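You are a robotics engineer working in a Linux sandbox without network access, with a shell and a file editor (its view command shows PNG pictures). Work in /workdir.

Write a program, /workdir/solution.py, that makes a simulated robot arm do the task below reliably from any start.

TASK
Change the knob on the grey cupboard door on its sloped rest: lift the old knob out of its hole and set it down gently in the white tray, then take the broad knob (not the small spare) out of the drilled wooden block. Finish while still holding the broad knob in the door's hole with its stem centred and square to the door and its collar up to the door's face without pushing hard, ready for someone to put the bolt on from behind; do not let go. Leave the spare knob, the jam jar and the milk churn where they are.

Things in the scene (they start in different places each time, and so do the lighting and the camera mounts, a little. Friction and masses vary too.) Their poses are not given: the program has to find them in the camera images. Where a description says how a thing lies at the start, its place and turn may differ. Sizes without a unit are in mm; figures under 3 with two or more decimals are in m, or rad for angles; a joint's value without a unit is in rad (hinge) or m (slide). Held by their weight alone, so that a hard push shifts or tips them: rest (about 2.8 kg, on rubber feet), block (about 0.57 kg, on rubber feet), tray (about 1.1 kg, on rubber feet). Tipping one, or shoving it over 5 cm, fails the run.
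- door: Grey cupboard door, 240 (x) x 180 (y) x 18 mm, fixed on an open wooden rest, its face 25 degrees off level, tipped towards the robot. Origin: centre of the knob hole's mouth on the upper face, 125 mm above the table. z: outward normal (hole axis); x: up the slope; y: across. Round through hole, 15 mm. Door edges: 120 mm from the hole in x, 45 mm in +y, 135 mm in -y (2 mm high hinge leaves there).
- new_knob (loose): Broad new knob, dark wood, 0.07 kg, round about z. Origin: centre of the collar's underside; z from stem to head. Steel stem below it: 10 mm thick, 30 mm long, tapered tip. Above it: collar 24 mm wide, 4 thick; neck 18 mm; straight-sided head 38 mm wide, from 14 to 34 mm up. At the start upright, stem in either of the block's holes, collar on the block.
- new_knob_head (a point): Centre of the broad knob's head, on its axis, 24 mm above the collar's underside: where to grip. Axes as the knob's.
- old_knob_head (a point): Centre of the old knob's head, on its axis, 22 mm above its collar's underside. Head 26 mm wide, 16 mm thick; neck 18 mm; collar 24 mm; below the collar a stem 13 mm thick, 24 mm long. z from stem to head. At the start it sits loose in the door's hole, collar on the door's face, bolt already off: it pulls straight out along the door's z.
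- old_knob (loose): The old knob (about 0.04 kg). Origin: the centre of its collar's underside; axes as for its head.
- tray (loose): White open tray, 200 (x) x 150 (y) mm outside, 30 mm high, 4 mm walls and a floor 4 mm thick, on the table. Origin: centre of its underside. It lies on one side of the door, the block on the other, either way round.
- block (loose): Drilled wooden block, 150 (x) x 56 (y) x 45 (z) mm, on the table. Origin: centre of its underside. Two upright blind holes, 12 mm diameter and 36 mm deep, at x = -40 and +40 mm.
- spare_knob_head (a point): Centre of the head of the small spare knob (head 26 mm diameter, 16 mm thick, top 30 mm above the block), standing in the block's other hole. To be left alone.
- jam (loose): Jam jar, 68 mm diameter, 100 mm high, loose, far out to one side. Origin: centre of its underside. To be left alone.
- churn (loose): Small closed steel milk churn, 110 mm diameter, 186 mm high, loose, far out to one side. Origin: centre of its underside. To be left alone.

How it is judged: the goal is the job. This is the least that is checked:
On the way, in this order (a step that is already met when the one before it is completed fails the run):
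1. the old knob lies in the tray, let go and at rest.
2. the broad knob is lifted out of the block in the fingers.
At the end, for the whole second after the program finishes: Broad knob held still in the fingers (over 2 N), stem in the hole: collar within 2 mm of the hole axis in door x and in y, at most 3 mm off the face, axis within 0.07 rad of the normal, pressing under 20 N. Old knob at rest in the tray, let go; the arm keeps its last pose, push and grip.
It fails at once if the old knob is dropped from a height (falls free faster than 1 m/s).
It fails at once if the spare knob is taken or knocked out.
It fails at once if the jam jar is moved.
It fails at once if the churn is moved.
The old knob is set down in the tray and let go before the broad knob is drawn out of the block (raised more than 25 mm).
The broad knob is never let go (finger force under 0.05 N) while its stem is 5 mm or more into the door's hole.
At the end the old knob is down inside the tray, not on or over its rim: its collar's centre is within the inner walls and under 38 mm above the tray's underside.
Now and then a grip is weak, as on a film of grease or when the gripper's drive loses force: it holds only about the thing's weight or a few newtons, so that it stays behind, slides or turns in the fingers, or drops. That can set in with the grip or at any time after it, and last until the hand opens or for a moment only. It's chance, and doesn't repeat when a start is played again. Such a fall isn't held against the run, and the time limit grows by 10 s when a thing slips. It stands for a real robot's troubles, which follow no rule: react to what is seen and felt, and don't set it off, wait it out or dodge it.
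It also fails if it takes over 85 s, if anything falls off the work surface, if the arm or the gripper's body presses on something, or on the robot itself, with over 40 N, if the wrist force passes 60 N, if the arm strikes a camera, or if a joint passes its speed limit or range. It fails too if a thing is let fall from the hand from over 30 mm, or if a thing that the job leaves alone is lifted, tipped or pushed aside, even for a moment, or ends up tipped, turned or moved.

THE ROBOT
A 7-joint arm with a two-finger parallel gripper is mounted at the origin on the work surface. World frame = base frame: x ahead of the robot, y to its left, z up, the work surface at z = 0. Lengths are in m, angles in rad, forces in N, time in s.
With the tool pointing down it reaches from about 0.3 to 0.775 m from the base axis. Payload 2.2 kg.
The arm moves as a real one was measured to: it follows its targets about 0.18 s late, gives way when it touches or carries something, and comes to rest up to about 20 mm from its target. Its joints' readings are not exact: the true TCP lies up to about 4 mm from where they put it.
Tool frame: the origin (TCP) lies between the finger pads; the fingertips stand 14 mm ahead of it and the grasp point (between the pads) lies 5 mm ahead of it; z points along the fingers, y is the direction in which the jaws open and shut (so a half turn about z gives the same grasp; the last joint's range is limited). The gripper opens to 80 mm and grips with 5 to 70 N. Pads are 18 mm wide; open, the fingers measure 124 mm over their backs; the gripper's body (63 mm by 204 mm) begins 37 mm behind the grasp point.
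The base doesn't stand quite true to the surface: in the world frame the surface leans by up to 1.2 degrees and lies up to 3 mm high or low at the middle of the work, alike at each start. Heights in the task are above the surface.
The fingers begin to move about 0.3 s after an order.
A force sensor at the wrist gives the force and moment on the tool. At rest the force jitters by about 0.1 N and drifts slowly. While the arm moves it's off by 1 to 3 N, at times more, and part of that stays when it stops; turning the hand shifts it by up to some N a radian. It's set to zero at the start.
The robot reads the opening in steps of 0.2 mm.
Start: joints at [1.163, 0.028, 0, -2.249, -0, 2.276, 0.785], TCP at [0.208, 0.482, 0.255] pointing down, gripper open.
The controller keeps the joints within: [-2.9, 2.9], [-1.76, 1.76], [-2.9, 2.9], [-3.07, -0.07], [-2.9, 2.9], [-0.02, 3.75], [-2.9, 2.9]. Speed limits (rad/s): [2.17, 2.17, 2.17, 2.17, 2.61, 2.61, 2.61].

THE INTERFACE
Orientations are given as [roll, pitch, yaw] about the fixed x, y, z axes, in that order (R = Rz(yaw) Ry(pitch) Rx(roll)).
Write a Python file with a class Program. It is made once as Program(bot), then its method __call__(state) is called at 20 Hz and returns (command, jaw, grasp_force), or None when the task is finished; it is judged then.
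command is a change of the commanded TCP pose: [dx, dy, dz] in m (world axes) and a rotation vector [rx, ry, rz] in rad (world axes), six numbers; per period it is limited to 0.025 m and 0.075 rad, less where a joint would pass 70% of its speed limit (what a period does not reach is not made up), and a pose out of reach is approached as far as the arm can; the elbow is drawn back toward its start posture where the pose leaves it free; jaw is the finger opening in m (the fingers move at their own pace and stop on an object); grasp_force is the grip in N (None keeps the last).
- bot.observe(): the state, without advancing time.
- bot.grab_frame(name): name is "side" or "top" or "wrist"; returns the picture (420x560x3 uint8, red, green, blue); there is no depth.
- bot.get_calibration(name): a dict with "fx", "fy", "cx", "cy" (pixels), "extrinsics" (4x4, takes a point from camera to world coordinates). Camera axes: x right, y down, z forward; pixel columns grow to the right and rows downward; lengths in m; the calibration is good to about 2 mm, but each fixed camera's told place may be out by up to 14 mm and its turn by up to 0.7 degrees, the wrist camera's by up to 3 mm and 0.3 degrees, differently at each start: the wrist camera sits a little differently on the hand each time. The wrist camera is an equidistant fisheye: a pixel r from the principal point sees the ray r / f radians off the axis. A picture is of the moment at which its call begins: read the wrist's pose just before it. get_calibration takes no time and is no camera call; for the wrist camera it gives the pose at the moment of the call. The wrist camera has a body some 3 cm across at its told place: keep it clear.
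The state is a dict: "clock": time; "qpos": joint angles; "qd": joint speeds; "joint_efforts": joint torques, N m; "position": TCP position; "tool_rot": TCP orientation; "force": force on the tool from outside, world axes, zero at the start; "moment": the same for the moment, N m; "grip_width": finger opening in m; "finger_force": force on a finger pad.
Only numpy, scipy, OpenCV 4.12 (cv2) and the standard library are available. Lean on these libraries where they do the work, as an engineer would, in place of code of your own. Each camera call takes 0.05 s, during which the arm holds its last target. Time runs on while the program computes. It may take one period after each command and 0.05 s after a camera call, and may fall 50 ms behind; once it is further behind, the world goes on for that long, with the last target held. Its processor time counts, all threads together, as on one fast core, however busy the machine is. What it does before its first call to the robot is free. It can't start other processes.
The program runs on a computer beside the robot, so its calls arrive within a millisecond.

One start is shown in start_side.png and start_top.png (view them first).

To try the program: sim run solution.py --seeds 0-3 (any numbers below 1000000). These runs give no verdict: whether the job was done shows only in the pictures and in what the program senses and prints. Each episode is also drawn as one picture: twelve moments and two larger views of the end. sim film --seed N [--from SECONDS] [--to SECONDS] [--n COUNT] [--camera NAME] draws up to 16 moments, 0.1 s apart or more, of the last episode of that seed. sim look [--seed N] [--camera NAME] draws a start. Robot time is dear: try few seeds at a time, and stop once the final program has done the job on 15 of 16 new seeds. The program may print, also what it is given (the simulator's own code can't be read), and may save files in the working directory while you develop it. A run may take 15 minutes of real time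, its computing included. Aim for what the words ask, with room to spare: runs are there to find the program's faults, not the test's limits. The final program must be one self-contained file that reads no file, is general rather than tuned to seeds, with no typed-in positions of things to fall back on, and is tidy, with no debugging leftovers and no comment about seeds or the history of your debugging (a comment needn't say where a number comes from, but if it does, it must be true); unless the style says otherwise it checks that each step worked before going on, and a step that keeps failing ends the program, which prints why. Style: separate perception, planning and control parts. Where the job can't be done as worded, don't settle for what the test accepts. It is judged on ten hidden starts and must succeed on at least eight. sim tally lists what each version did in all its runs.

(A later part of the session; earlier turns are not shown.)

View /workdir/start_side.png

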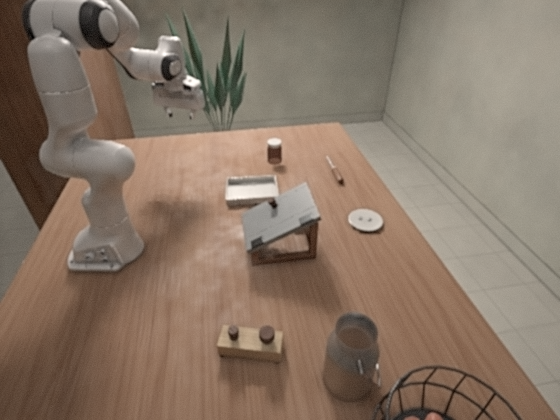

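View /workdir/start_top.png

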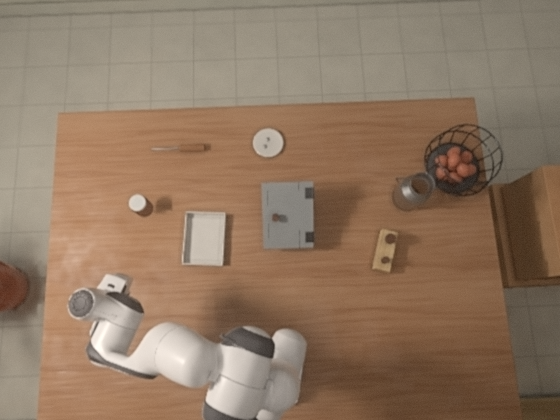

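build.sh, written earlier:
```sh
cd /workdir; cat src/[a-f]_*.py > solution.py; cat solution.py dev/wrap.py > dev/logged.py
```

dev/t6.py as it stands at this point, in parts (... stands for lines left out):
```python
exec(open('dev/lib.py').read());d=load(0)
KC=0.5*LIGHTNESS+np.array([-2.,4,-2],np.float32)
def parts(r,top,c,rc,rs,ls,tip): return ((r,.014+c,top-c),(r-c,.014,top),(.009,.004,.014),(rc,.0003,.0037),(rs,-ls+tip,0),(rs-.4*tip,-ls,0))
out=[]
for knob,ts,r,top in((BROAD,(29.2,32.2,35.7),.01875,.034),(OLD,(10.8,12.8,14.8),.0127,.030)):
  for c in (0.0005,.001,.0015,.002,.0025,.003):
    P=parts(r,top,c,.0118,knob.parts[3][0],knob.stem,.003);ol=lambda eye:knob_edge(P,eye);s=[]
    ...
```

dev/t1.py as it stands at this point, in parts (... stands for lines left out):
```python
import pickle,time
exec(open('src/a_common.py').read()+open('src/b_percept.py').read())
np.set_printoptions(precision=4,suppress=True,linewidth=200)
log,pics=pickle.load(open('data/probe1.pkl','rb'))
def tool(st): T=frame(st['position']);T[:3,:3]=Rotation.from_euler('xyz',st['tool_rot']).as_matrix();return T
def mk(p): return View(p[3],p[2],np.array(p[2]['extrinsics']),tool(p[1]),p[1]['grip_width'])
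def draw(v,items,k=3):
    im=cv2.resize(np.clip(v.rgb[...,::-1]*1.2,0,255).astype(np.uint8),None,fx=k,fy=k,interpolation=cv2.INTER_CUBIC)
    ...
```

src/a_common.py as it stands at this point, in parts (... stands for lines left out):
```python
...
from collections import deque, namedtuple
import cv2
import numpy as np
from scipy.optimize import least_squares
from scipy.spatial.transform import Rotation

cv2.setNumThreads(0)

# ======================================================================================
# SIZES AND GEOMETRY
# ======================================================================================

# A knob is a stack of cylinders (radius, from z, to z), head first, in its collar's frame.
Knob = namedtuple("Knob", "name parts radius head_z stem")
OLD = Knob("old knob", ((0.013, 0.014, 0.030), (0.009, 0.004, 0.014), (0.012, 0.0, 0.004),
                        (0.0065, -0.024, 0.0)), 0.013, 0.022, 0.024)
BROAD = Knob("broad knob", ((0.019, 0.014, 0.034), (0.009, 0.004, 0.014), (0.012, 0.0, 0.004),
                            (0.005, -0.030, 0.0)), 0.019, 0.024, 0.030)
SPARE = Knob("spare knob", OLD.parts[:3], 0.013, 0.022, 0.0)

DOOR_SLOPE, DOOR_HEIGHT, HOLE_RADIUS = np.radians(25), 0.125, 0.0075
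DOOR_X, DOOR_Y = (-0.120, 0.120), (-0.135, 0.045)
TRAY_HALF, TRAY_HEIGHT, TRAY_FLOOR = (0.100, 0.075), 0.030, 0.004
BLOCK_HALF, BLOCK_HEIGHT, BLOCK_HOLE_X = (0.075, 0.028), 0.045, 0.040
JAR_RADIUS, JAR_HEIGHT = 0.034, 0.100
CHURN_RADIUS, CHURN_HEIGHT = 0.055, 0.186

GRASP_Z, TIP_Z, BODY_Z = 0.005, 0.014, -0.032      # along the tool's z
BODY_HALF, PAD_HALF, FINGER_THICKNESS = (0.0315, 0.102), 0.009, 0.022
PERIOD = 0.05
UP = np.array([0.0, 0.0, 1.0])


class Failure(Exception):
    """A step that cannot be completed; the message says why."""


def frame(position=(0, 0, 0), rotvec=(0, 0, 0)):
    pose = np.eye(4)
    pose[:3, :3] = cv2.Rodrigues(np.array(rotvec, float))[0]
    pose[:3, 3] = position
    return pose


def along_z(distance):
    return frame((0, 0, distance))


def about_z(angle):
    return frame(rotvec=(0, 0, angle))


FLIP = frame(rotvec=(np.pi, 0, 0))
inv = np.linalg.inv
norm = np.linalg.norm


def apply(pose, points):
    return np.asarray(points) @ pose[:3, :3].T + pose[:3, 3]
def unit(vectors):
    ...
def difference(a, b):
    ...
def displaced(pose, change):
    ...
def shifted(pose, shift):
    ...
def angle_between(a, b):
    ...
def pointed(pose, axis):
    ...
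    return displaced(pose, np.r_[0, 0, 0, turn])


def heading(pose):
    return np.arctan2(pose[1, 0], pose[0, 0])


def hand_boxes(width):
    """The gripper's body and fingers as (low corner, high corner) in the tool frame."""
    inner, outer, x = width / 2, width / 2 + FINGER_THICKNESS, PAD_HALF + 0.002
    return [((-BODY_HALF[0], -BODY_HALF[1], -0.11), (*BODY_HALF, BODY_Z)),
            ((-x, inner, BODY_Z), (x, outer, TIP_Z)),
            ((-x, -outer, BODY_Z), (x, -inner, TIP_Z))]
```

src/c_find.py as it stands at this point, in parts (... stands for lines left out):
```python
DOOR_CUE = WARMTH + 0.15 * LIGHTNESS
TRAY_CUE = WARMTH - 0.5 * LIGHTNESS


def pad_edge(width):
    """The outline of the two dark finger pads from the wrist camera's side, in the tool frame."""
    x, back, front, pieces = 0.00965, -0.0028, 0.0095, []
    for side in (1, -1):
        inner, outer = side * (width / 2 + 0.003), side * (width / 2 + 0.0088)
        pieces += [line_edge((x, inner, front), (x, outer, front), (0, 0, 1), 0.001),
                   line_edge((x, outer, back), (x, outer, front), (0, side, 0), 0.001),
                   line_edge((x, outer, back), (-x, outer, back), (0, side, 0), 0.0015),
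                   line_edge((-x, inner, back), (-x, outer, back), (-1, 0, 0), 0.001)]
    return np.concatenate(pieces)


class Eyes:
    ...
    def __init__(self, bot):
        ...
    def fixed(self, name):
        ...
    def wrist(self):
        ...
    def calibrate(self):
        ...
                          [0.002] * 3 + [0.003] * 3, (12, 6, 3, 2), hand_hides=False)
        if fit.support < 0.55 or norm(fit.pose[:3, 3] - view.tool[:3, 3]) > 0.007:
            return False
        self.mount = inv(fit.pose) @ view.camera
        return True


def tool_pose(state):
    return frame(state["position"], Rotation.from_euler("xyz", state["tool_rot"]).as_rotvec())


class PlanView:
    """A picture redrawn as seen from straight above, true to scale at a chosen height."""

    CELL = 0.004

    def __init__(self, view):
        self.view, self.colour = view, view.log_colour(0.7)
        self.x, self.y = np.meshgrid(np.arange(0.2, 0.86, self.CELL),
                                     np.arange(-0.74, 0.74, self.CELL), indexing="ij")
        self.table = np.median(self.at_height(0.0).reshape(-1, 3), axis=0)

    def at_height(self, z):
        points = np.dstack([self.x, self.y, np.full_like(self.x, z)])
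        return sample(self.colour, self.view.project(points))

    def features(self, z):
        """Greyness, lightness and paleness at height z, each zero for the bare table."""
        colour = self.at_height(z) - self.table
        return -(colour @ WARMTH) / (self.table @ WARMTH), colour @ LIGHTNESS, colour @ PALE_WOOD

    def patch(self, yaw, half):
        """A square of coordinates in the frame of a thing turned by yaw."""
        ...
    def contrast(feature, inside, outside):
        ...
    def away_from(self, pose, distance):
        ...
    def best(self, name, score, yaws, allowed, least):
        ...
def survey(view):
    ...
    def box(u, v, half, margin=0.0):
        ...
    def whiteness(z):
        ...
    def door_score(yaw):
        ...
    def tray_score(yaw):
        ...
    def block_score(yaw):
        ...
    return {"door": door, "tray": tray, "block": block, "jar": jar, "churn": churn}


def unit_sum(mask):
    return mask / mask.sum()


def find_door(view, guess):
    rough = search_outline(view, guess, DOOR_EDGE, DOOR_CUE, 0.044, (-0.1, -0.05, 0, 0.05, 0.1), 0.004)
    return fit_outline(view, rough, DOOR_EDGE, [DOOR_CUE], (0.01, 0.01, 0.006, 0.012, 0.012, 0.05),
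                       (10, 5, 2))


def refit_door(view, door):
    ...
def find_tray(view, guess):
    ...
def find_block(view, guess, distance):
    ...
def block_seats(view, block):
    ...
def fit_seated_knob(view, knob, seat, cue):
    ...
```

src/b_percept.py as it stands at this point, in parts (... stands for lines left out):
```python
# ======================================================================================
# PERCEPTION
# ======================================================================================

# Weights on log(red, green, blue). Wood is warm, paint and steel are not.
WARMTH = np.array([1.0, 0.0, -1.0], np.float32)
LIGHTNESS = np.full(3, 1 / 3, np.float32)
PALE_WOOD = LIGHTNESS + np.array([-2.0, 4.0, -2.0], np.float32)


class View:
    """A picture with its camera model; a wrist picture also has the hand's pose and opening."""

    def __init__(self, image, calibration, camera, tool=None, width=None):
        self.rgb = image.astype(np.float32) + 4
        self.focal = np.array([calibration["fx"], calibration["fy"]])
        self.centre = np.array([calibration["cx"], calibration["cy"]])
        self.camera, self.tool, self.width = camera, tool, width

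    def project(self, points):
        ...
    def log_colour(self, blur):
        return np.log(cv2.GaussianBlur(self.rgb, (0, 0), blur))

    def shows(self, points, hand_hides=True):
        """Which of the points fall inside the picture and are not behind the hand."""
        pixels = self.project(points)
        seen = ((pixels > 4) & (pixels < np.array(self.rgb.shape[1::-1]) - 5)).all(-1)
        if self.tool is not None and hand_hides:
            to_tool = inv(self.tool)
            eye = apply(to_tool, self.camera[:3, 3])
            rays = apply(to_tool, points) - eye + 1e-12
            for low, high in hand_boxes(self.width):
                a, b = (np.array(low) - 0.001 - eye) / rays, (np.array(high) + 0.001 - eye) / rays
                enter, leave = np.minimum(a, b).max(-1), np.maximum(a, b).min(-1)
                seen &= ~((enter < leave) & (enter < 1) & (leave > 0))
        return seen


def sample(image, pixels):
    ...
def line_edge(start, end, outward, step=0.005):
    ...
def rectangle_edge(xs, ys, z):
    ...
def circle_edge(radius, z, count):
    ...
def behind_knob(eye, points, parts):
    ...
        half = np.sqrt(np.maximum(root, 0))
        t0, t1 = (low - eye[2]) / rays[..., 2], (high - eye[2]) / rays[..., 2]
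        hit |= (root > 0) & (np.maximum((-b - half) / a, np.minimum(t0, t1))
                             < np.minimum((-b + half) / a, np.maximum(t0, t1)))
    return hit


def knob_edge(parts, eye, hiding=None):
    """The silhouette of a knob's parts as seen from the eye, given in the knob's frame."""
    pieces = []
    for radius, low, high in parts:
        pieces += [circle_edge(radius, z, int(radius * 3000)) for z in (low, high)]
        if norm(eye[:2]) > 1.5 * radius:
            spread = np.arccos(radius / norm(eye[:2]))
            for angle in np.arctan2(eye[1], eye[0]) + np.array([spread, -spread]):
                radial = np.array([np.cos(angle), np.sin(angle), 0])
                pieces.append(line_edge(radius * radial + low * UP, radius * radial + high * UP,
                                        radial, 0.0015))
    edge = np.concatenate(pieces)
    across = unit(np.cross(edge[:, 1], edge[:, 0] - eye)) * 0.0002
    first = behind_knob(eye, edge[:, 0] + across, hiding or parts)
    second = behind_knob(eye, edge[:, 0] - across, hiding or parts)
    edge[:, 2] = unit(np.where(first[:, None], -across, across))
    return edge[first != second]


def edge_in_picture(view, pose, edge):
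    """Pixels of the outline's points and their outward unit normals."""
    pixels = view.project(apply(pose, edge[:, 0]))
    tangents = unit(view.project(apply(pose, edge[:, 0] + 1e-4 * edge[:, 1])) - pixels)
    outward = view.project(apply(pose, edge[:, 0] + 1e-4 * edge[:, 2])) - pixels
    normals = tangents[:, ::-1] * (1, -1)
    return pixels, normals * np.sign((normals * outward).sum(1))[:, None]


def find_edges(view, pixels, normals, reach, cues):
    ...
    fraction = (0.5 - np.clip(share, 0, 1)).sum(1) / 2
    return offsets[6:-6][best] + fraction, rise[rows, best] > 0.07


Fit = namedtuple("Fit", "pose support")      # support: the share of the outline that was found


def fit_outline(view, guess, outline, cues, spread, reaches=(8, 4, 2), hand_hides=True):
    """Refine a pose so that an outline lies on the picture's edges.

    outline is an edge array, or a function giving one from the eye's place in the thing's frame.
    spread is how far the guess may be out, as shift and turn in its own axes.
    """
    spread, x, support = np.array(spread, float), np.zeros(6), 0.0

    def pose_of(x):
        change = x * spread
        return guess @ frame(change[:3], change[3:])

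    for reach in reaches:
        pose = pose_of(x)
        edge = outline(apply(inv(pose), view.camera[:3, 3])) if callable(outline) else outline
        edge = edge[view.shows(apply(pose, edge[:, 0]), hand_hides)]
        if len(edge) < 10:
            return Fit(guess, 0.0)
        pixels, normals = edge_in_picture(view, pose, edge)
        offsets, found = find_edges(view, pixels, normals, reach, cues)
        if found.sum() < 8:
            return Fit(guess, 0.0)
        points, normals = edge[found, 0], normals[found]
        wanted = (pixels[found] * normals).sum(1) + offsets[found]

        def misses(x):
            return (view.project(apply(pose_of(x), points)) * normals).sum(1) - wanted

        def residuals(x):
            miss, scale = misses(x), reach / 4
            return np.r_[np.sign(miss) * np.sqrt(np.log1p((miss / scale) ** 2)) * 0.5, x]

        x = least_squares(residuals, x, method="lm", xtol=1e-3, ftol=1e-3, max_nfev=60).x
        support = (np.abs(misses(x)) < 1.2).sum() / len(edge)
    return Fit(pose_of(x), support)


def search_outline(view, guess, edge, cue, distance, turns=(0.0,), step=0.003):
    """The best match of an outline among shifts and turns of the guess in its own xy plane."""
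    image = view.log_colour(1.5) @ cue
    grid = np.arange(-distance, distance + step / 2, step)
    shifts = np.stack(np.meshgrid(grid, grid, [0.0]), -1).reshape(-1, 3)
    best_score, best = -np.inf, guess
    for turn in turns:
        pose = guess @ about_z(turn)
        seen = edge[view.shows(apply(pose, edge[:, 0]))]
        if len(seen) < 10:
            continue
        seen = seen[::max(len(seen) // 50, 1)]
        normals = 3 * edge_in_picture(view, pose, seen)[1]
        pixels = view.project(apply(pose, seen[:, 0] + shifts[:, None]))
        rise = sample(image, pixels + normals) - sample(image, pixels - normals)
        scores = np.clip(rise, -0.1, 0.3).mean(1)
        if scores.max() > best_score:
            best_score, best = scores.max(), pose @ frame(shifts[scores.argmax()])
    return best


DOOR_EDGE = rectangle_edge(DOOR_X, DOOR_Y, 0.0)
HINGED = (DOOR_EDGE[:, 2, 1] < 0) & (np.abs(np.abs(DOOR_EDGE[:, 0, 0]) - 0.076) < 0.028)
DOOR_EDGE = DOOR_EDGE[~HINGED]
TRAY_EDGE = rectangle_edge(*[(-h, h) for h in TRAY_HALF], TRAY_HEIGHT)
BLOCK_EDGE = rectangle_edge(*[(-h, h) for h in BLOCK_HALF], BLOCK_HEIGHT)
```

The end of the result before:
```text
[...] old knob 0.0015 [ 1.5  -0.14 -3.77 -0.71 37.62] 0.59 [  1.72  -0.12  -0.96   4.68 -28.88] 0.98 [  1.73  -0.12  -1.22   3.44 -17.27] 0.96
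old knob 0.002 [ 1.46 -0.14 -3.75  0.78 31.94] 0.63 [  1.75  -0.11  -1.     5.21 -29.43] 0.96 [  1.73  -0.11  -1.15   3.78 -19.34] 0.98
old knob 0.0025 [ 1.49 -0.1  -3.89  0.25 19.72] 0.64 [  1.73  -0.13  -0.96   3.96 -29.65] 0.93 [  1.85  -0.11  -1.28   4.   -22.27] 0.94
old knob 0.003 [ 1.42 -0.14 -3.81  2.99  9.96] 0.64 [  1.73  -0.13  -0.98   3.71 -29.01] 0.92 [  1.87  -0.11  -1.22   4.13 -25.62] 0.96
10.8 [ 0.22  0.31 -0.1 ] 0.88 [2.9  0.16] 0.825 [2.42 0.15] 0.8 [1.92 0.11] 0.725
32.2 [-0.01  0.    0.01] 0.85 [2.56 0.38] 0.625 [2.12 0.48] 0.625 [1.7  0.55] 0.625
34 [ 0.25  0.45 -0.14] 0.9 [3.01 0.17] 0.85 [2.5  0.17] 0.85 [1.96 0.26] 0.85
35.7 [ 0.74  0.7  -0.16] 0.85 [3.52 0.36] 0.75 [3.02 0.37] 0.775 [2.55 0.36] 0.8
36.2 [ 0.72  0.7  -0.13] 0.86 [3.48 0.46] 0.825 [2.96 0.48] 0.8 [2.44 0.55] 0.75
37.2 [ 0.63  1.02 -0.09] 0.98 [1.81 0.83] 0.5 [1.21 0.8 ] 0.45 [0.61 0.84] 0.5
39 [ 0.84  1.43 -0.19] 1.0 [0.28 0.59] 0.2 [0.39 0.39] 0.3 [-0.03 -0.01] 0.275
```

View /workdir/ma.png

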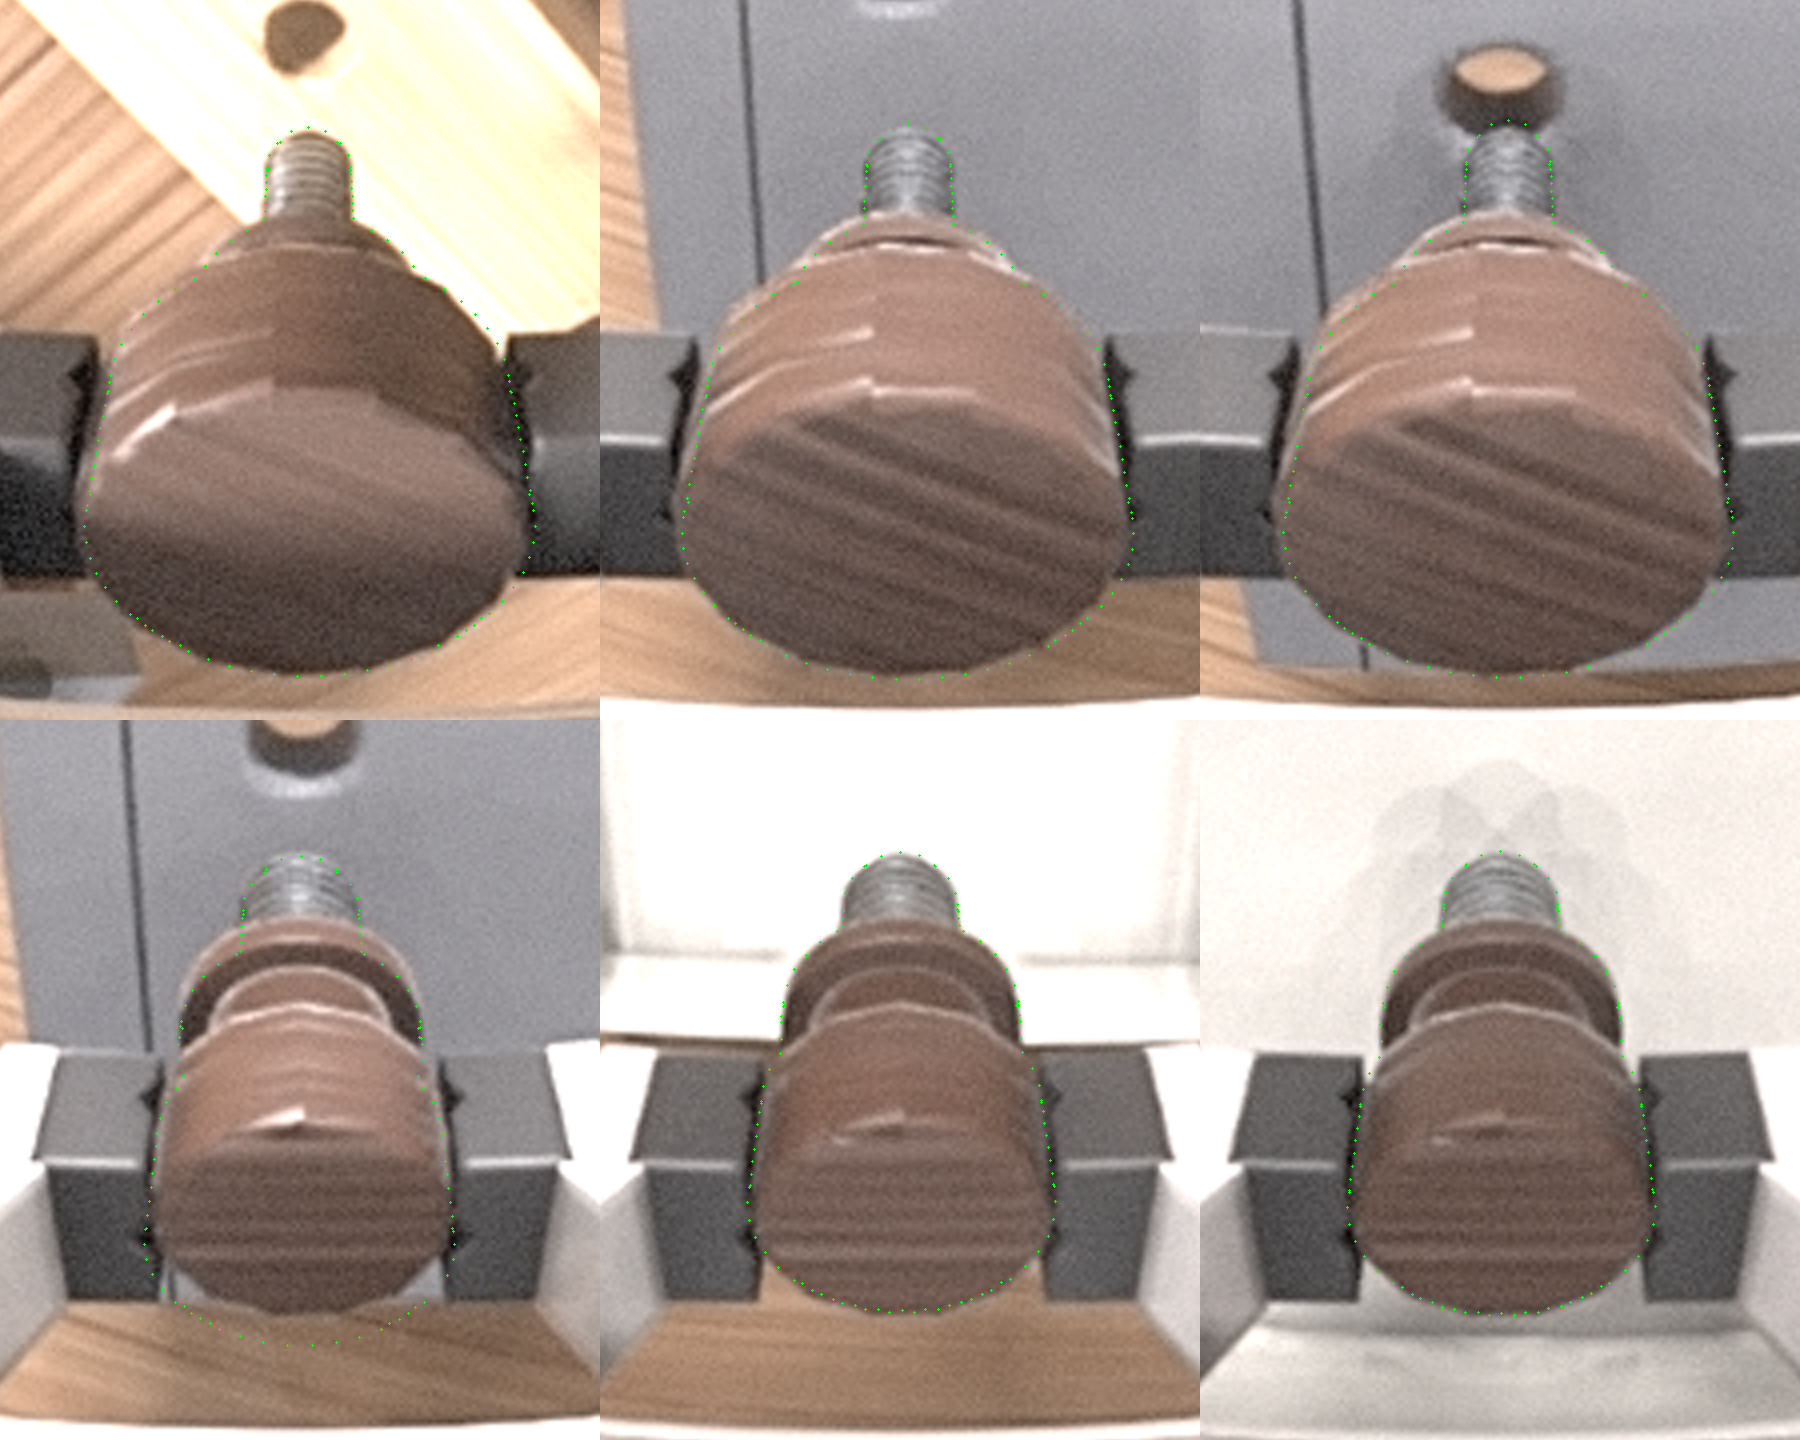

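```bash
cd /workdir; cat > dev/t7.py <<'E'
exec(open('dev/lib.py').read());d=load(0)
door=d['scene']['door'];out=[]
for t in(10.8,32.2,34):
    v=view(d,t);f=refit_door(v,door).pose;u=v.project(f[:3,3]).astype(int);b=(u[0]-25,u[1]-25,u[0]+25,u[1]+25)
    out.append(np.vstack([draw(v,[],12,b,1.7),draw(v,[(f,circle_edge(.0075,-.003,90)),(f,circle_edge(.0105,0,90)),(f,circle_edge(.0075,-.018,90))],12,b,1.7)]))
cv2.imwrite('ma.png',np.hstack(out))
v=view(d,32.2);cv2.imwrite('mb.png',draw(v,[(door,DOOR_EDGE)],4,(180,0,560,420)))
E
python3 dev/t7.py
```

View /workdir/ma.png

View /workdir/mb.png

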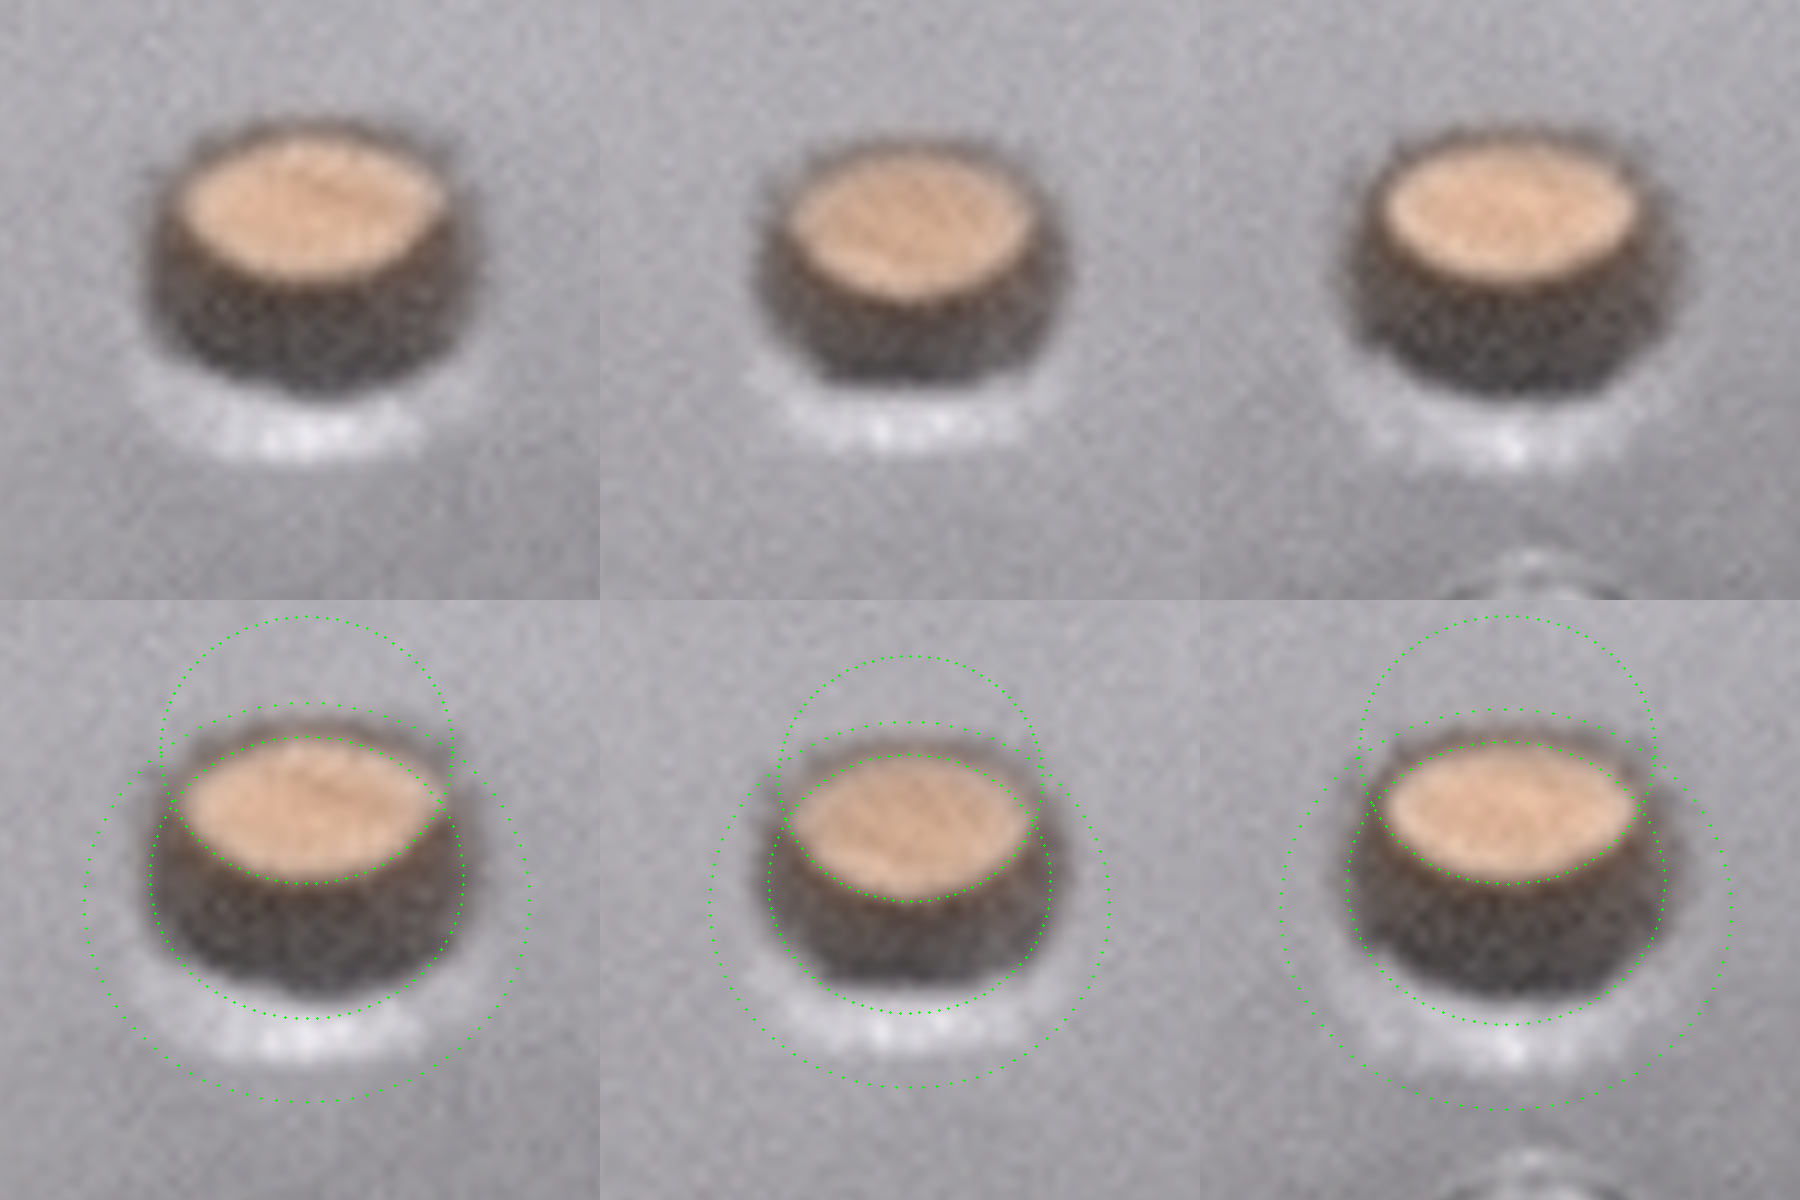

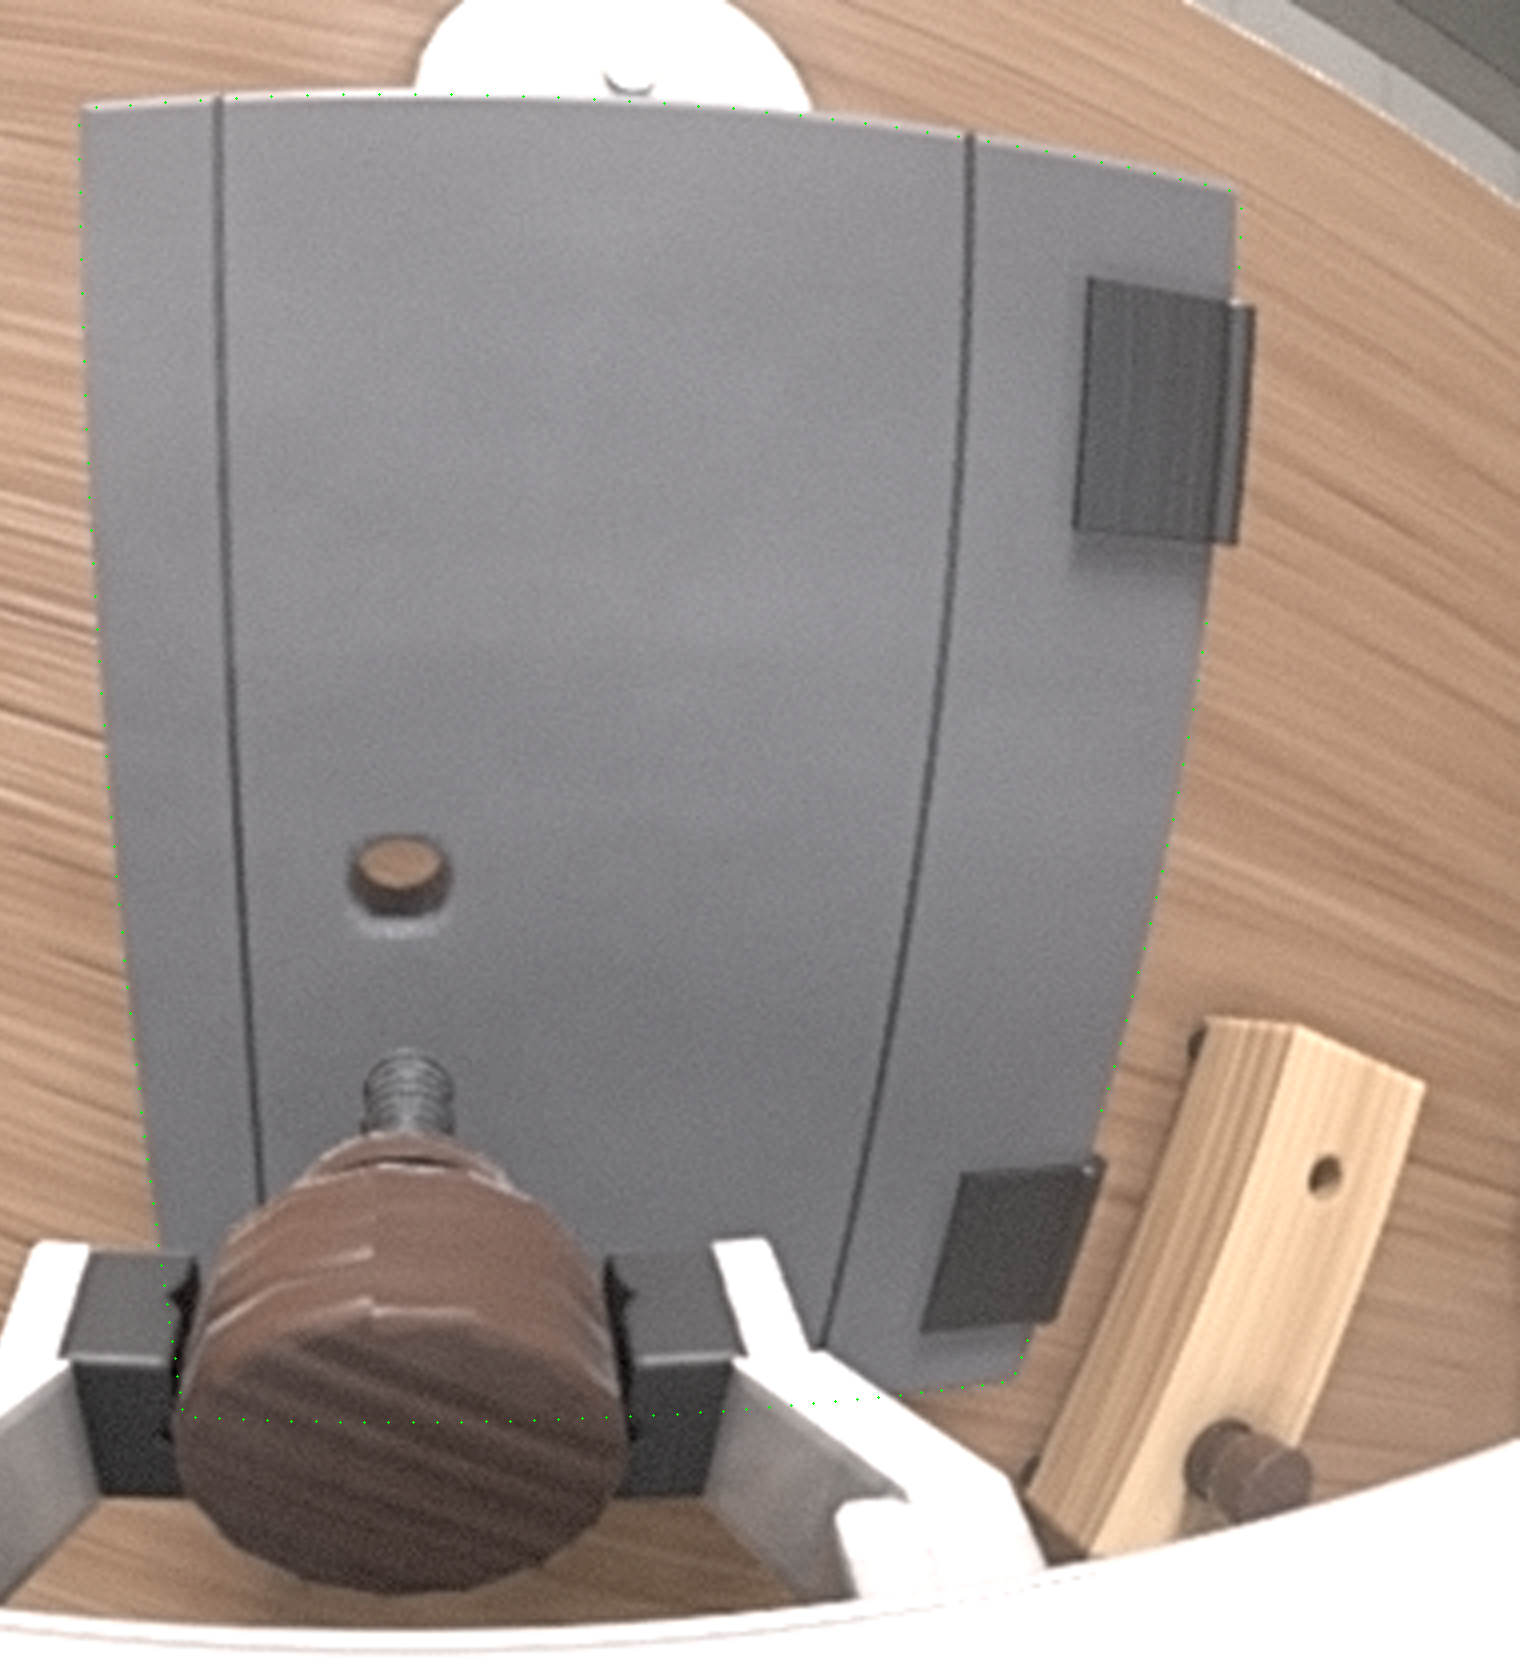

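```bash
cd /workdir; python3 - <<'E'
s=open('src/a_common.py').read()
a=s.index("# A knob is a stack"); b=s.index("DOOR_SLOPE,")
s=s[:a]+'''# A knob is a stack of cylinders (radius, from z, to z) in its collar's frame. Its wood and its
# steel are given as they look: the heads are slightly faceted and bevelled, the stems tapered.
Knob = namedtuple("Knob", "name wood steel radius head_z stem")
NECK_AND_COLLAR = ((0.009, 0.004, 0.014), (0.0118, 0.0003, 0.0037))
OLD = Knob("old knob", ((0.0127, 0.016, 0.028), (0.011, 0.014, 0.030)) + NECK_AND_COLLAR,
           ((0.0065, -0.021, 0.0), (0.0053, -0.024, 0.0)), 0.013, 0.022, 0.024)
BROAD = Knob("broad knob", ((0.01875, 0.016, 0.032), (0.0167, 0.014, 0.034)) + NECK_AND_COLLAR,
             ((0.005, -0.027, 0.0), (0.0038, -0.030, 0.0)), 0.019, 0.024, 0.030)
SPARE_RADIUS, SPARE_HEIGHT = 0.013, 0.030

'''+s[b:]
s=s.replace("DOOR_X, DOOR_Y = (-0.120, 0.120), (-0.135, 0.045)","DOOR_X, DOOR_Y, DOOR_THICKNESS = (-0.120, 0.120), (-0.135, 0.045), 0.018")
s=s.replace('''def frame(pos''','''class Setback(Exception):
    """A step that went wrong but can be tried again."""


def frame(pos''')
s=s.replace('''FLIP = frame''','''def about_y(angle):
    return frame(rotvec=(0, angle, 0))


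FLIP = frame''')
s=s.replace('''def hand_boxes''','''def tool_pose(state):
    return frame(state["position"], Rotation.from_euler("xyz", state["tool_rot"]).as_rotvec())


def head_of(knob, pose):
    return apply(pose, knob.head_z * UP)


def rim_points(knob):
    """Points on the rims of a knob's parts, which between them bound it."""
    angles = np.arange(12) * np.pi / 6
    return np.array([(radius * np.cos(a), radius * np.sin(a), z)
                     for radius, *ends in knob.wood + knob.steel for z in ends for a in angles])


def over(pose, half, point, margin=0.0):
    """Whether the point is over a rectangle of the given half sizes centred on the pose."""
    return bool((np.abs(apply(inv(pose), point)[:2]) < np.array(half) + margin).all())


def hand_boxes''')
open('src/a_common.py','w').write(s)

s=open('src/b_percept.py').read()
s=s.replace('''PALE_WOOD = LIGHTNESS + np.array([-2.0, 4.0, -2.0], np.float32)
''','''YELLOWNESS = np.array([-0.5, 1.0, -0.5], np.float32)
# What rises on going outward across the outline of each thing.
DOOR_CUE = WARMTH + 0.15 * LIGHTNESS
TRAY_CUE = WARMTH - 0.5 * LIGHTNESS
BLOCK_CUE = -LIGHTNESS - 4 * YELLOWNESS
KNOB_CUE = 0.4 * LIGHTNESS + 4 * YELLOWNESS
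''').replace("Wood is warm, paint and steel are not.","Wood is warm, paint and steel are not; the knobs are least yellow.")
s=s.replace('''        self.camera, self.tool, self.width = camera, tool, width
''','''        self.camera, self.tool, self.width = camera, tool, width
        self.blurred = {}
''').replace('''        return np.log(cv2.GaussianBlur(self.rgb, (0, 0), blur))
''','''        if blur not in self.blurred:
            self.blurred[blur] = np.log(cv2.GaussianBlur(self.rgb, (0, 0), blur))
        return self.blurred[blur]
''')
s=s.replace("are not behind the hand.","clear of the hand.").replace("seen &= ~((enter < leave) & (enter < 1) & (leave > 0))","seen &= ~((enter < leave) & (leave > 0))")
a=s.index("def knob_edge"); b=s.index("    pieces = []")
s=s[:a]+'''def knob_edge(parts, eye):
    """The silhouette of a knob's parts as seen from the eye, given in the knob's frame."""
'''+s[b:]
s=s.replace("hiding or parts","parts").replace("int(radius * 3000)","int(radius * 3500)")
s=s.replace("def fit_outline(view, guess, outline, cues, spread, reaches=(8, 4, 2), hand_hides=True):","def fit_outline(view, guess, outline, cues, spread, reaches=(8, 4, 2), pivot=0.0, hand_hides=True):")
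s=s.replace("as shift and turn in its own axes.\n","as shift and turn in its own axes, about z = pivot.\n")
s=s.replace('''        return guess @ frame(change[:3], change[3:])
''','''        return guess @ frame(change[:3] + pivot * UP, change[3:]) @ along_z(-pivot)
''')
s=s.replace('''        edge = outline(apply(inv(pose), view.camera[:3, 3])) if callable(outline) else outline
        edge = edge[view.shows(apply(pose, edge[:, 0]), hand_hides)]
''','''        edge = visible_edge(view, pose, outline, hand_hides)
''').replace('''    outline is an edge array, or a function giving one from the eye's place in the thing's frame.
''','')
s=s.replace('''def edge_in_picture''','''def visible_edge(view, pose, outline, hand_hides=True):
    """What the picture shows of an outline, given as an edge array or as a knob's parts."""
    if isinstance(outline, tuple):
        outline = knob_edge(outline, apply(inv(pose), view.camera[:3, 3]))
    return outline[view.shows(apply(pose, outline[:, 0]), hand_hides)]


def edge_in_picture''')
a=s.index("def search_outline"); b=s.index("DOOR_EDGE = rect")
s=s[:a]+'''def shift_grid(pose, axes, distance, step):
    """World shifts on a square grid spanned by two of the pose's axes."""
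    steps = np.arange(-round(distance / step), round(distance / step) + 1) * step
    return np.stack(np.meshgrid(steps, steps), -1).reshape(-1, 2) @ pose[:3, axes].T


def search_outline(view, guesses, shifts, outline, cues):
    """The best match of an outline among all shifts of all guesses, with its mean contrast."""
    image, best = view.log_colour(1.5), Fit(guesses[0], -1.0)
    for guess in guesses:
        edge = visible_edge(view, guess, outline)
        if len(edge) < 10:
            continue
        edge = edge[::max(len(edge) // 50, 1)]
        normals = 3 * edge_in_picture(view, guess, edge)[1]
        pixels = view.project(apply(guess, edge[:, 0]) + shifts[:, None])
        rise = (sample(image, pixels + normals) - sample(image, pixels - normals)) @ np.array(cues).T
        scores = np.clip(rise.max(2), -0.1, 0.3).mean(1)
        if scores.max() > best.support:
            best = Fit(shifted(guess, shifts[scores.argmax()]), scores.max())
    return best


'''
open('src/b_percept.py','w').write(s)

s=open('src/c_find.py').read()
s='''# ---- The things themselves. ----

DOOR_EDGE = rectangle_edge(DOOR_X, DOOR_Y, 0.0)
AT_HINGES = (DOOR_EDGE[:, 2, 1] < 0) & (np.abs(np.abs(DOOR_EDGE[:, 0, 0]) - 0.076) < 0.028)
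DOOR_EDGE = DOOR_EDGE[~AT_HINGES]
TRAY_EDGE = rectangle_edge(*[(-h, h) for h in TRAY_HALF], TRAY_HEIGHT)
BLOCK_EDGE = rectangle_edge(*[(-h, h) for h in BLOCK_HALF], BLOCK_HEIGHT)
COUNTERSINK_DEPTH = 0.003


'''+s[s.index("def pad_edge"):s.index("def find_door")]
a=s.index("def tool_pose"); b=s.index("class PlanView"); s=s[:a]+s[b:]
s=s.replace("colour @ PALE_WOOD","-colour @ BLOCK_CUE")
s+='''def turns_of(pose, step, count):
    return [pose @ about_z(step * k) for k in range(-count, count + 1)]


def find_door(view, guess):
    rough = search_outline(view, turns_of(guess, 0.05, 2), shift_grid(guess, (0, 1), 0.048, 0.004),
                           DOOR_EDGE, [DOOR_CUE])
    return fit_outline(view, rough.pose, DOOR_EDGE, [DOOR_CUE],
                       (0.01, 0.01, 0.006, 0.012, 0.012, 0.05), (10, 5, 2))


def refit_door(view, door):
    return fit_outline(view, door, DOOR_EDGE, [DOOR_CUE], (0.003,) * 3 + (0.001, 0.001, 0.005), (8, 4, 2))


def fit_hole(view, door):
    """Refine the hole's place on the door's face from the patch of wood seen through it."""
    eye = apply(inv(door), view.camera[:3, 3])
    arcs = []
    for z, other in ((-COUNTERSINK_DEPTH, -DOOR_THICKNESS), (-DOOR_THICKNESS, -COUNTERSINK_DEPTH)):
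        rim = circle_edge(HOLE_RADIUS, z, 60)
        at_other_rim = eye + (rim[:, 0] - eye) * (other - eye[2]) / (z - eye[2])
        arcs.append(rim[norm(at_other_rim[:, :2], axis=1) < HOLE_RADIUS - 0.001])
    return fit_outline(view, door, np.concatenate(arcs), [-WARMTH - 0.5 * LIGHTNESS],
                       (0.001, 0.001, 0, 0, 0, 0), (4, 2, 2))


def find_tray(view, guess):
    rough = search_outline(view, turns_of(guess, 0.06, 3), shift_grid(guess, (0, 1), 0.036, 0.004),
                           TRAY_EDGE, [TRAY_CUE])
    return fit_outline(view, rough.pose, TRAY_EDGE, [TRAY_CUE], (0.01, 0.01, 0.002, 0.002, 0.002, 0.05))


def find_block(view, guess):
    rough = search_outline(view, turns_of(guess, 0.06, 3), shift_grid(guess, (0, 1), 0.033, 0.003),
                           BLOCK_EDGE, [BLOCK_CUE])
    return fit_outline(view, rough.pose, BLOCK_EDGE, [BLOCK_CUE],
                       (0.01, 0.01, 0.002, 0.002, 0.002, 0.05), (6, 3, 2))


def block_seats(view, block):
    """The seats of the broad knob and of the spare, or None if the two can't be told apart."""
    seats = [block @ frame((x, 0, BLOCK_HEIGHT)) for x in (BLOCK_HOLE_X, -BLOCK_HOLE_X)]
    ring = circle_edge(0.0165, 0.028, 32)[:, 0]          # on a broad head, but beside a small one
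    levels = [np.median(sample(view.log_colour(0.8), view.project(apply(seat, ring))[None]) @ KNOB_CUE)
              for seat in seats]
    if abs(levels[0] - levels[1]) < 0.12:
        return None
    return seats if levels[0] < levels[1] else seats[::-1]


def fit_seated_knob(view, knob, seat, distance):
    """The pose of a knob that stands on its collar within the given distance of the seat."""
    cues = [KNOB_CUE, -0.7 * WARMTH]
    rough = search_outline(view, [seat], shift_grid(seat, (0, 1), distance, 0.001), knob.wood, cues)
    fit = fit_outline(view, rough.pose, knob.wood, cues, (0.002, 0.002, 0.0005, 0, 0, 0), (4, 2))
    return fit if rough.support > 0.12 else Fit(seat, 0.0)


def fit_held_knob(view, knob, in_hand):
    """A held knob's pose in the tool frame. It can slide, and turn about the jaws' axis."""
    parts, cues, guess = knob.wood + knob.steel, [KNOB_CUE, -0.7 * WARMTH], view.tool @ in_hand

    def refined(pose):
        return fit_outline(view, pose, parts, cues, (0.0015, 0.0004, 0.0015, 0.004, 0.02, 0),
                           (4, 2, 2), knob.head_z)

    fit = refined(guess)
    if fit.support < 0.7:
        turns = [guess @ frame(knob.head_z * UP, (0, angle, 0)) @ along_z(-knob.head_z)
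                 for angle in np.radians(np.arange(-60, 61, 6))]
        rough = search_outline(view, turns, shift_grid(view.tool, (0, 2), 0.015, 0.0015), parts, cues)
        moved = refined(rough.pose)
        if moved.support > fit.support + 0.12:
            fit = moved
    return Fit(inv(view.tool) @ fit.pose, fit.support)


def resting_poses(knob, surface):
    """Ways a loose knob can rest on a surface, with its head over the surface's origin."""
    on_stem_tip = np.pi / 2 - np.arctan2(knob.radius - knob.steel[1][0], knob.stem + knob.wood[0][1])
    turns = [np.eye(4), about_y(np.pi)]
    turns += [about_z(yaw) @ about_y(pitch) for pitch in (np.pi / 2, on_stem_tip)
              for yaw in np.radians(np.arange(0, 360, 15))]
    poses = [turn @ along_z(-knob.head_z) for turn in turns]
    return [surface @ along_z(-apply(pose, rim_points(knob))[:, 2].min()) @ pose for pose in poses]


def fit_loose_knob(view, knob, guesses, surface, distance):
    parts, cues = knob.wood + knob.steel, [KNOB_CUE, 0.7 * WARMTH]
    rough = search_outline(view, guesses, shift_grid(surface, (0, 1), distance, 0.002), parts, cues)
    fit = fit_outline(view, rough.pose, parts, cues, (0.002,) * 3 + (0.08, 0.04, 0), (4, 2), knob.head_z)
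    return Fit(fit.pose, fit.support * min(rough.support / 0.18, 1))


def surface_seen(scene, eye, point):
    """The surface on which a knob lies that is seen, from the eye, in line with the point."""
    floors = [(scene["door"] @ frame((0, np.mean(DOOR_Y), 0)), (DOOR_X[1], np.ptp(DOOR_Y) / 2)),
              (scene["block"] @ along_z(BLOCK_HEIGHT), BLOCK_HALF),
              (scene["tray"] @ along_z(TRAY_FLOOR), TRAY_HALF),
              (along_z(table_height(scene)), (np.inf, np.inf))]
    for floor, half in floors:
        a, b = apply(inv(floor), [eye, point])
        hit = a + (b - a) * (0.015 - a[2]) / (b[2] - a[2])
        if (np.abs(hit[:2]) < half).all():
            return floor @ frame((hit[0], hit[1], 0))


def table_height(scene):
    return np.mean([scene["door"][2, 3] - DOOR_HEIGHT, scene["tray"][2, 3], scene["block"][2, 3]])


def find_loose_knob(view, knob, scene, others):
    """Look over the whole picture for a fallen knob; others are the heads of the other knobs."""
    plan, z = PlanView(view), 0.015
    colour = plan.at_height(z)
    points = np.dstack([plan.x, plan.y, np.full_like(plan.x, z)])
    too_warm = np.maximum((colour - plan.table) @ WARMTH - 0.1, 0)       # the rest and the jam
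    likeness = -colour @ KNOB_CUE - 2 * too_warm - 2 * np.maximum(0.15 - colour @ WARMTH, 0)
    r = np.hypot(*plan.patch(0, 0.044))
    blobs = plan.contrast(likeness, r < knob.radius - 0.002, (r > 0.032) & (r < 0.044))
    blobs[~view.shows(points)] = 0
    best, eye = Fit(None, 0.0), view.camera[:3, 3]
    for head in others:
        blobs[norm(np.cross(points - eye, unit(head - eye)), axis=-1) < 0.026] = 0
    for _ in range(3):
        peak = np.unravel_index(blobs.argmax(), blobs.shape)
        if blobs[peak] < 0.1 or best.support > 0.75:
            break
        blobs[norm(points - points[peak], axis=-1) < 0.035] = 0
        surface = surface_seen(scene, eye, points[peak])
        fit = fit_loose_knob(view, knob, resting_poses(knob, surface), surface, 0.012)
        best = max(best, fit, key=lambda f: f.support)
    return best


'''
s=s.replace("        self.table = np.median(self.at_height(0.0).reshape(-1, 3), axis=0)\n","""        seen = view.shows(np.dstack([self.x, self.y, 0 * self.x])[::4, ::4])
        self.table = np.median(self.at_height(0.0)[::4, ::4][seen], axis=0)
""")
open('src/c_find.py','w').write(s)
E
sh build.sh; cat > dev/t8.py <<'E'
exec(open('dev/lib.py').read());d=load(0);door=d['scene']['door']
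for knob,ts in((BROAD,(26.6,29.2,32.2,34,35.7,36.2,36.7,37.2,38,39)),(OLD,(8.4,10.8,12.8,14.8))):
    for t in ts:
        v=view(d,t);g=along_z(GRASP_Z+knob.head_z)@FLIP;t0=time.time();f=fit_held_knob(v,knob,g);t1=time.time()
        f2=fit_held_knob(v,knob,frame((.004,0,.007))@g@about_y(.3))
        print(knob.name,t,difference(f.pose,g)[:5]*1e3,round(f.support,2),difference(f2.pose,g)[:5]*1e3,round(f2.support,2),round(t1-t0,3))
for t in(10.8,32.2,34,35.7,36.2):
    v=view(d,t);f=refit_door(v,door);h=fit_hole(v,f.pose);print(t,(inv(door)@f.pose)[:3,3]*1e3,round(f.support,2),(inv(door)@h.pose)[:3,3]*1e3,h.support)
for t in(3.2,5.3,7.6,10.8): f=fit_seated_knob(view(d,t),OLD,door,.004);print(t,(inv(door)@f.pose)[:3,3]*1e3,f.support)
v=view(d,20.6);b=find_block(v,d['scene']['block']);seat,sp=block_seats(v,b.pose)
for t in(20.6,23.7,25.8,26.6,29.2): f=fit_seated_knob(view(d,t),BROAD,seat,.008);print(t,(inv(seat)@f.pose)[:3,3]*1e3,f.support)
for t in(18.1,32.2,20.6):
    t0=time.time();f=find_loose_knob(view(d,t),OLD,d['scene'],[head_of(OLD,sp)]);print(t,f,time.time()-t0)
E
python3 dev/t8.py
```

```text
broad knob 26.6 [ -21.52    0.2    10.49    0.14 -628.72] 0.54 [ -13.69   -0.09  -16.09   -0.02 -928.2 ] 0.53 0.107
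broad knob 29.2 [-1.46  0.34 -0.91 -2.07 -8.31] 0.8 [ -18.68    0.16  -13.81    0.05 -928.56] 0.52 0.011
broad knob 32.2 [ -18.28    0.44    6.62   -0.17 -531.77] 0.76 [ -17.2    -0.23  -15.29   -0.06 -928.41] 0.8 0.11
broad knob 34 [ -20.03    0.23   10.07    0.61 -525.66] 0.73 [ -17.35   -0.24  -15.14   -0.06 -928.11] 0.85 0.105
broad knob 35.7 [ -19.71    0.1    10.06    0.06 -536.31] 0.73 [ -17.26   -0.16  -15.25   -0.04 -928.34] 0.8 0.104
broad knob 36.2 [ -19.51    0.09   10.26    0.13 -529.52] 0.71 [ -17.41   -0.15  -15.26   -0.03 -928.18] 0.85 0.105
broad knob 36.7 [-1.2  -0.01 -0.66 -1.39 -7.22] 0.53 [ -17.15   -0.3   -15.21   -0.07 -928.36] 0.75 0.112
broad knob 37.2 [ -1.81   0.19  -0.47  -2.27 -29.81] 0.47 [ -17.28   -0.25  -15.12   -0.06 -928.18] 0.7 0.106
broad knob 38 [  -0.13    0.08  -17.27   -0.05 -421.13] 0.74 [ -17.31   -0.16  -15.3    -0.04 -928.31] 0.8 0.102
broad knob 39 [  -0.09    0.11  -17.26   -0.06 -421.03] 0.74 [ -17.27   -0.14  -15.2    -0.04 -928.32] 0.65 0.106
old knob 8.4 [  -3.05   -0.13    2.73    0.16 -415.74] 0.81 [   2.89   -0.13   -7.63    0.16 -297.  ] 0.69 0.097
old knob 10.8 [ 0.46 -0.08 -2.11 -0.38  8.81] 0.57 [   2.79   -0.14   -7.98    0.24 -289.81] 0.86 0.095
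old knob 12.8 [  1.3   -0.13  -0.57   1.24 -13.33] 0.94 [  4.76  -0.28  -5.37   0.51 -63.57] 0.78 0.01
old knob 14.8 [  1.28  -0.11  -0.56   1.35 -10.61] 0.92 [ 0.19 -0.11  1.26  1.1  -4.7 ] 0.87 0.01
10.8 [ 0.12  0.31 -0.06] 0.9 [ 0.16  0.03 -0.06] 1.0
32.2 [-0.25 -0.    0.04] 0.93 [-0.1  -0.14  0.04] 1.0
34 [ 0.21  0.46 -0.08] 0.9 [ 0.32  0.49 -0.08] 0.8285714285714286
35.7 [ 0.65  0.71 -0.13] 0.85 [ 0.45  0.64 -0.13] 0.875
36.2 [ 0.45  0.68 -0.13] 0.89 [ 0.42  0.67 -0.13] 0.90625
3.2 [-2.01 -0.78 -0.1 ] 0.7402597402597403
5.3 [-1.46 -0.19 -0.56] 0.6477272727272727
7.6 [-2.27  0.24  0.07] 0.6833333333333333
10.8 [ 0.  0. -0.] 0.0
20.6 [-0.03  0.54  0.08] 0.967741935483871
23.7 [ 1.79  4.8  -0.03] 0.7419354838709677
25.8 [ 2.06  5.82 -0.28] 0.4827586206896552
26.6 [ 1.55  4.91 -0.05] 0.6206896551724138
29.2 [ 0. -0.  0.] 0.0
18.1 Fit(pose=array([[ 0.1 ,  0.86,  0.51,  0.58],
       [-0.17,  0.52, -0.84,  0.45],
       [-0.98, -0.  ,  0.2 ,  0.01],
       [ 0.  ,  0.  ,  0.  ,  1.  ]]), support=np.float64(0.6)) 0.5568795204162598
32.2 Fit(pose=array([[-0.  , -0.87, -0.5 ,  0.45],
       [ 0.01, -0.5 ,  0.87,  0.24],
       [-1.  ,  0.  ,  0.01,  0.01],
       [ 0.  ,  0.  ,  0.  ,  1.  ]]), support=np.float64(0.8319327731092437)) 0.21212148666381836
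20.6 Fit(pose=array([[-0.05, -0.95, -0.31,  0.73],
       [ 0.17, -0.31,  0.93, -0.07],
       [-0.98, -0.01,  0.18,  0.01],
       [ 0.  ,  0.  ,  0.  ,  1.  ]]), support=np.float64(0.5210836823306867)) 0.5221414566040039
```

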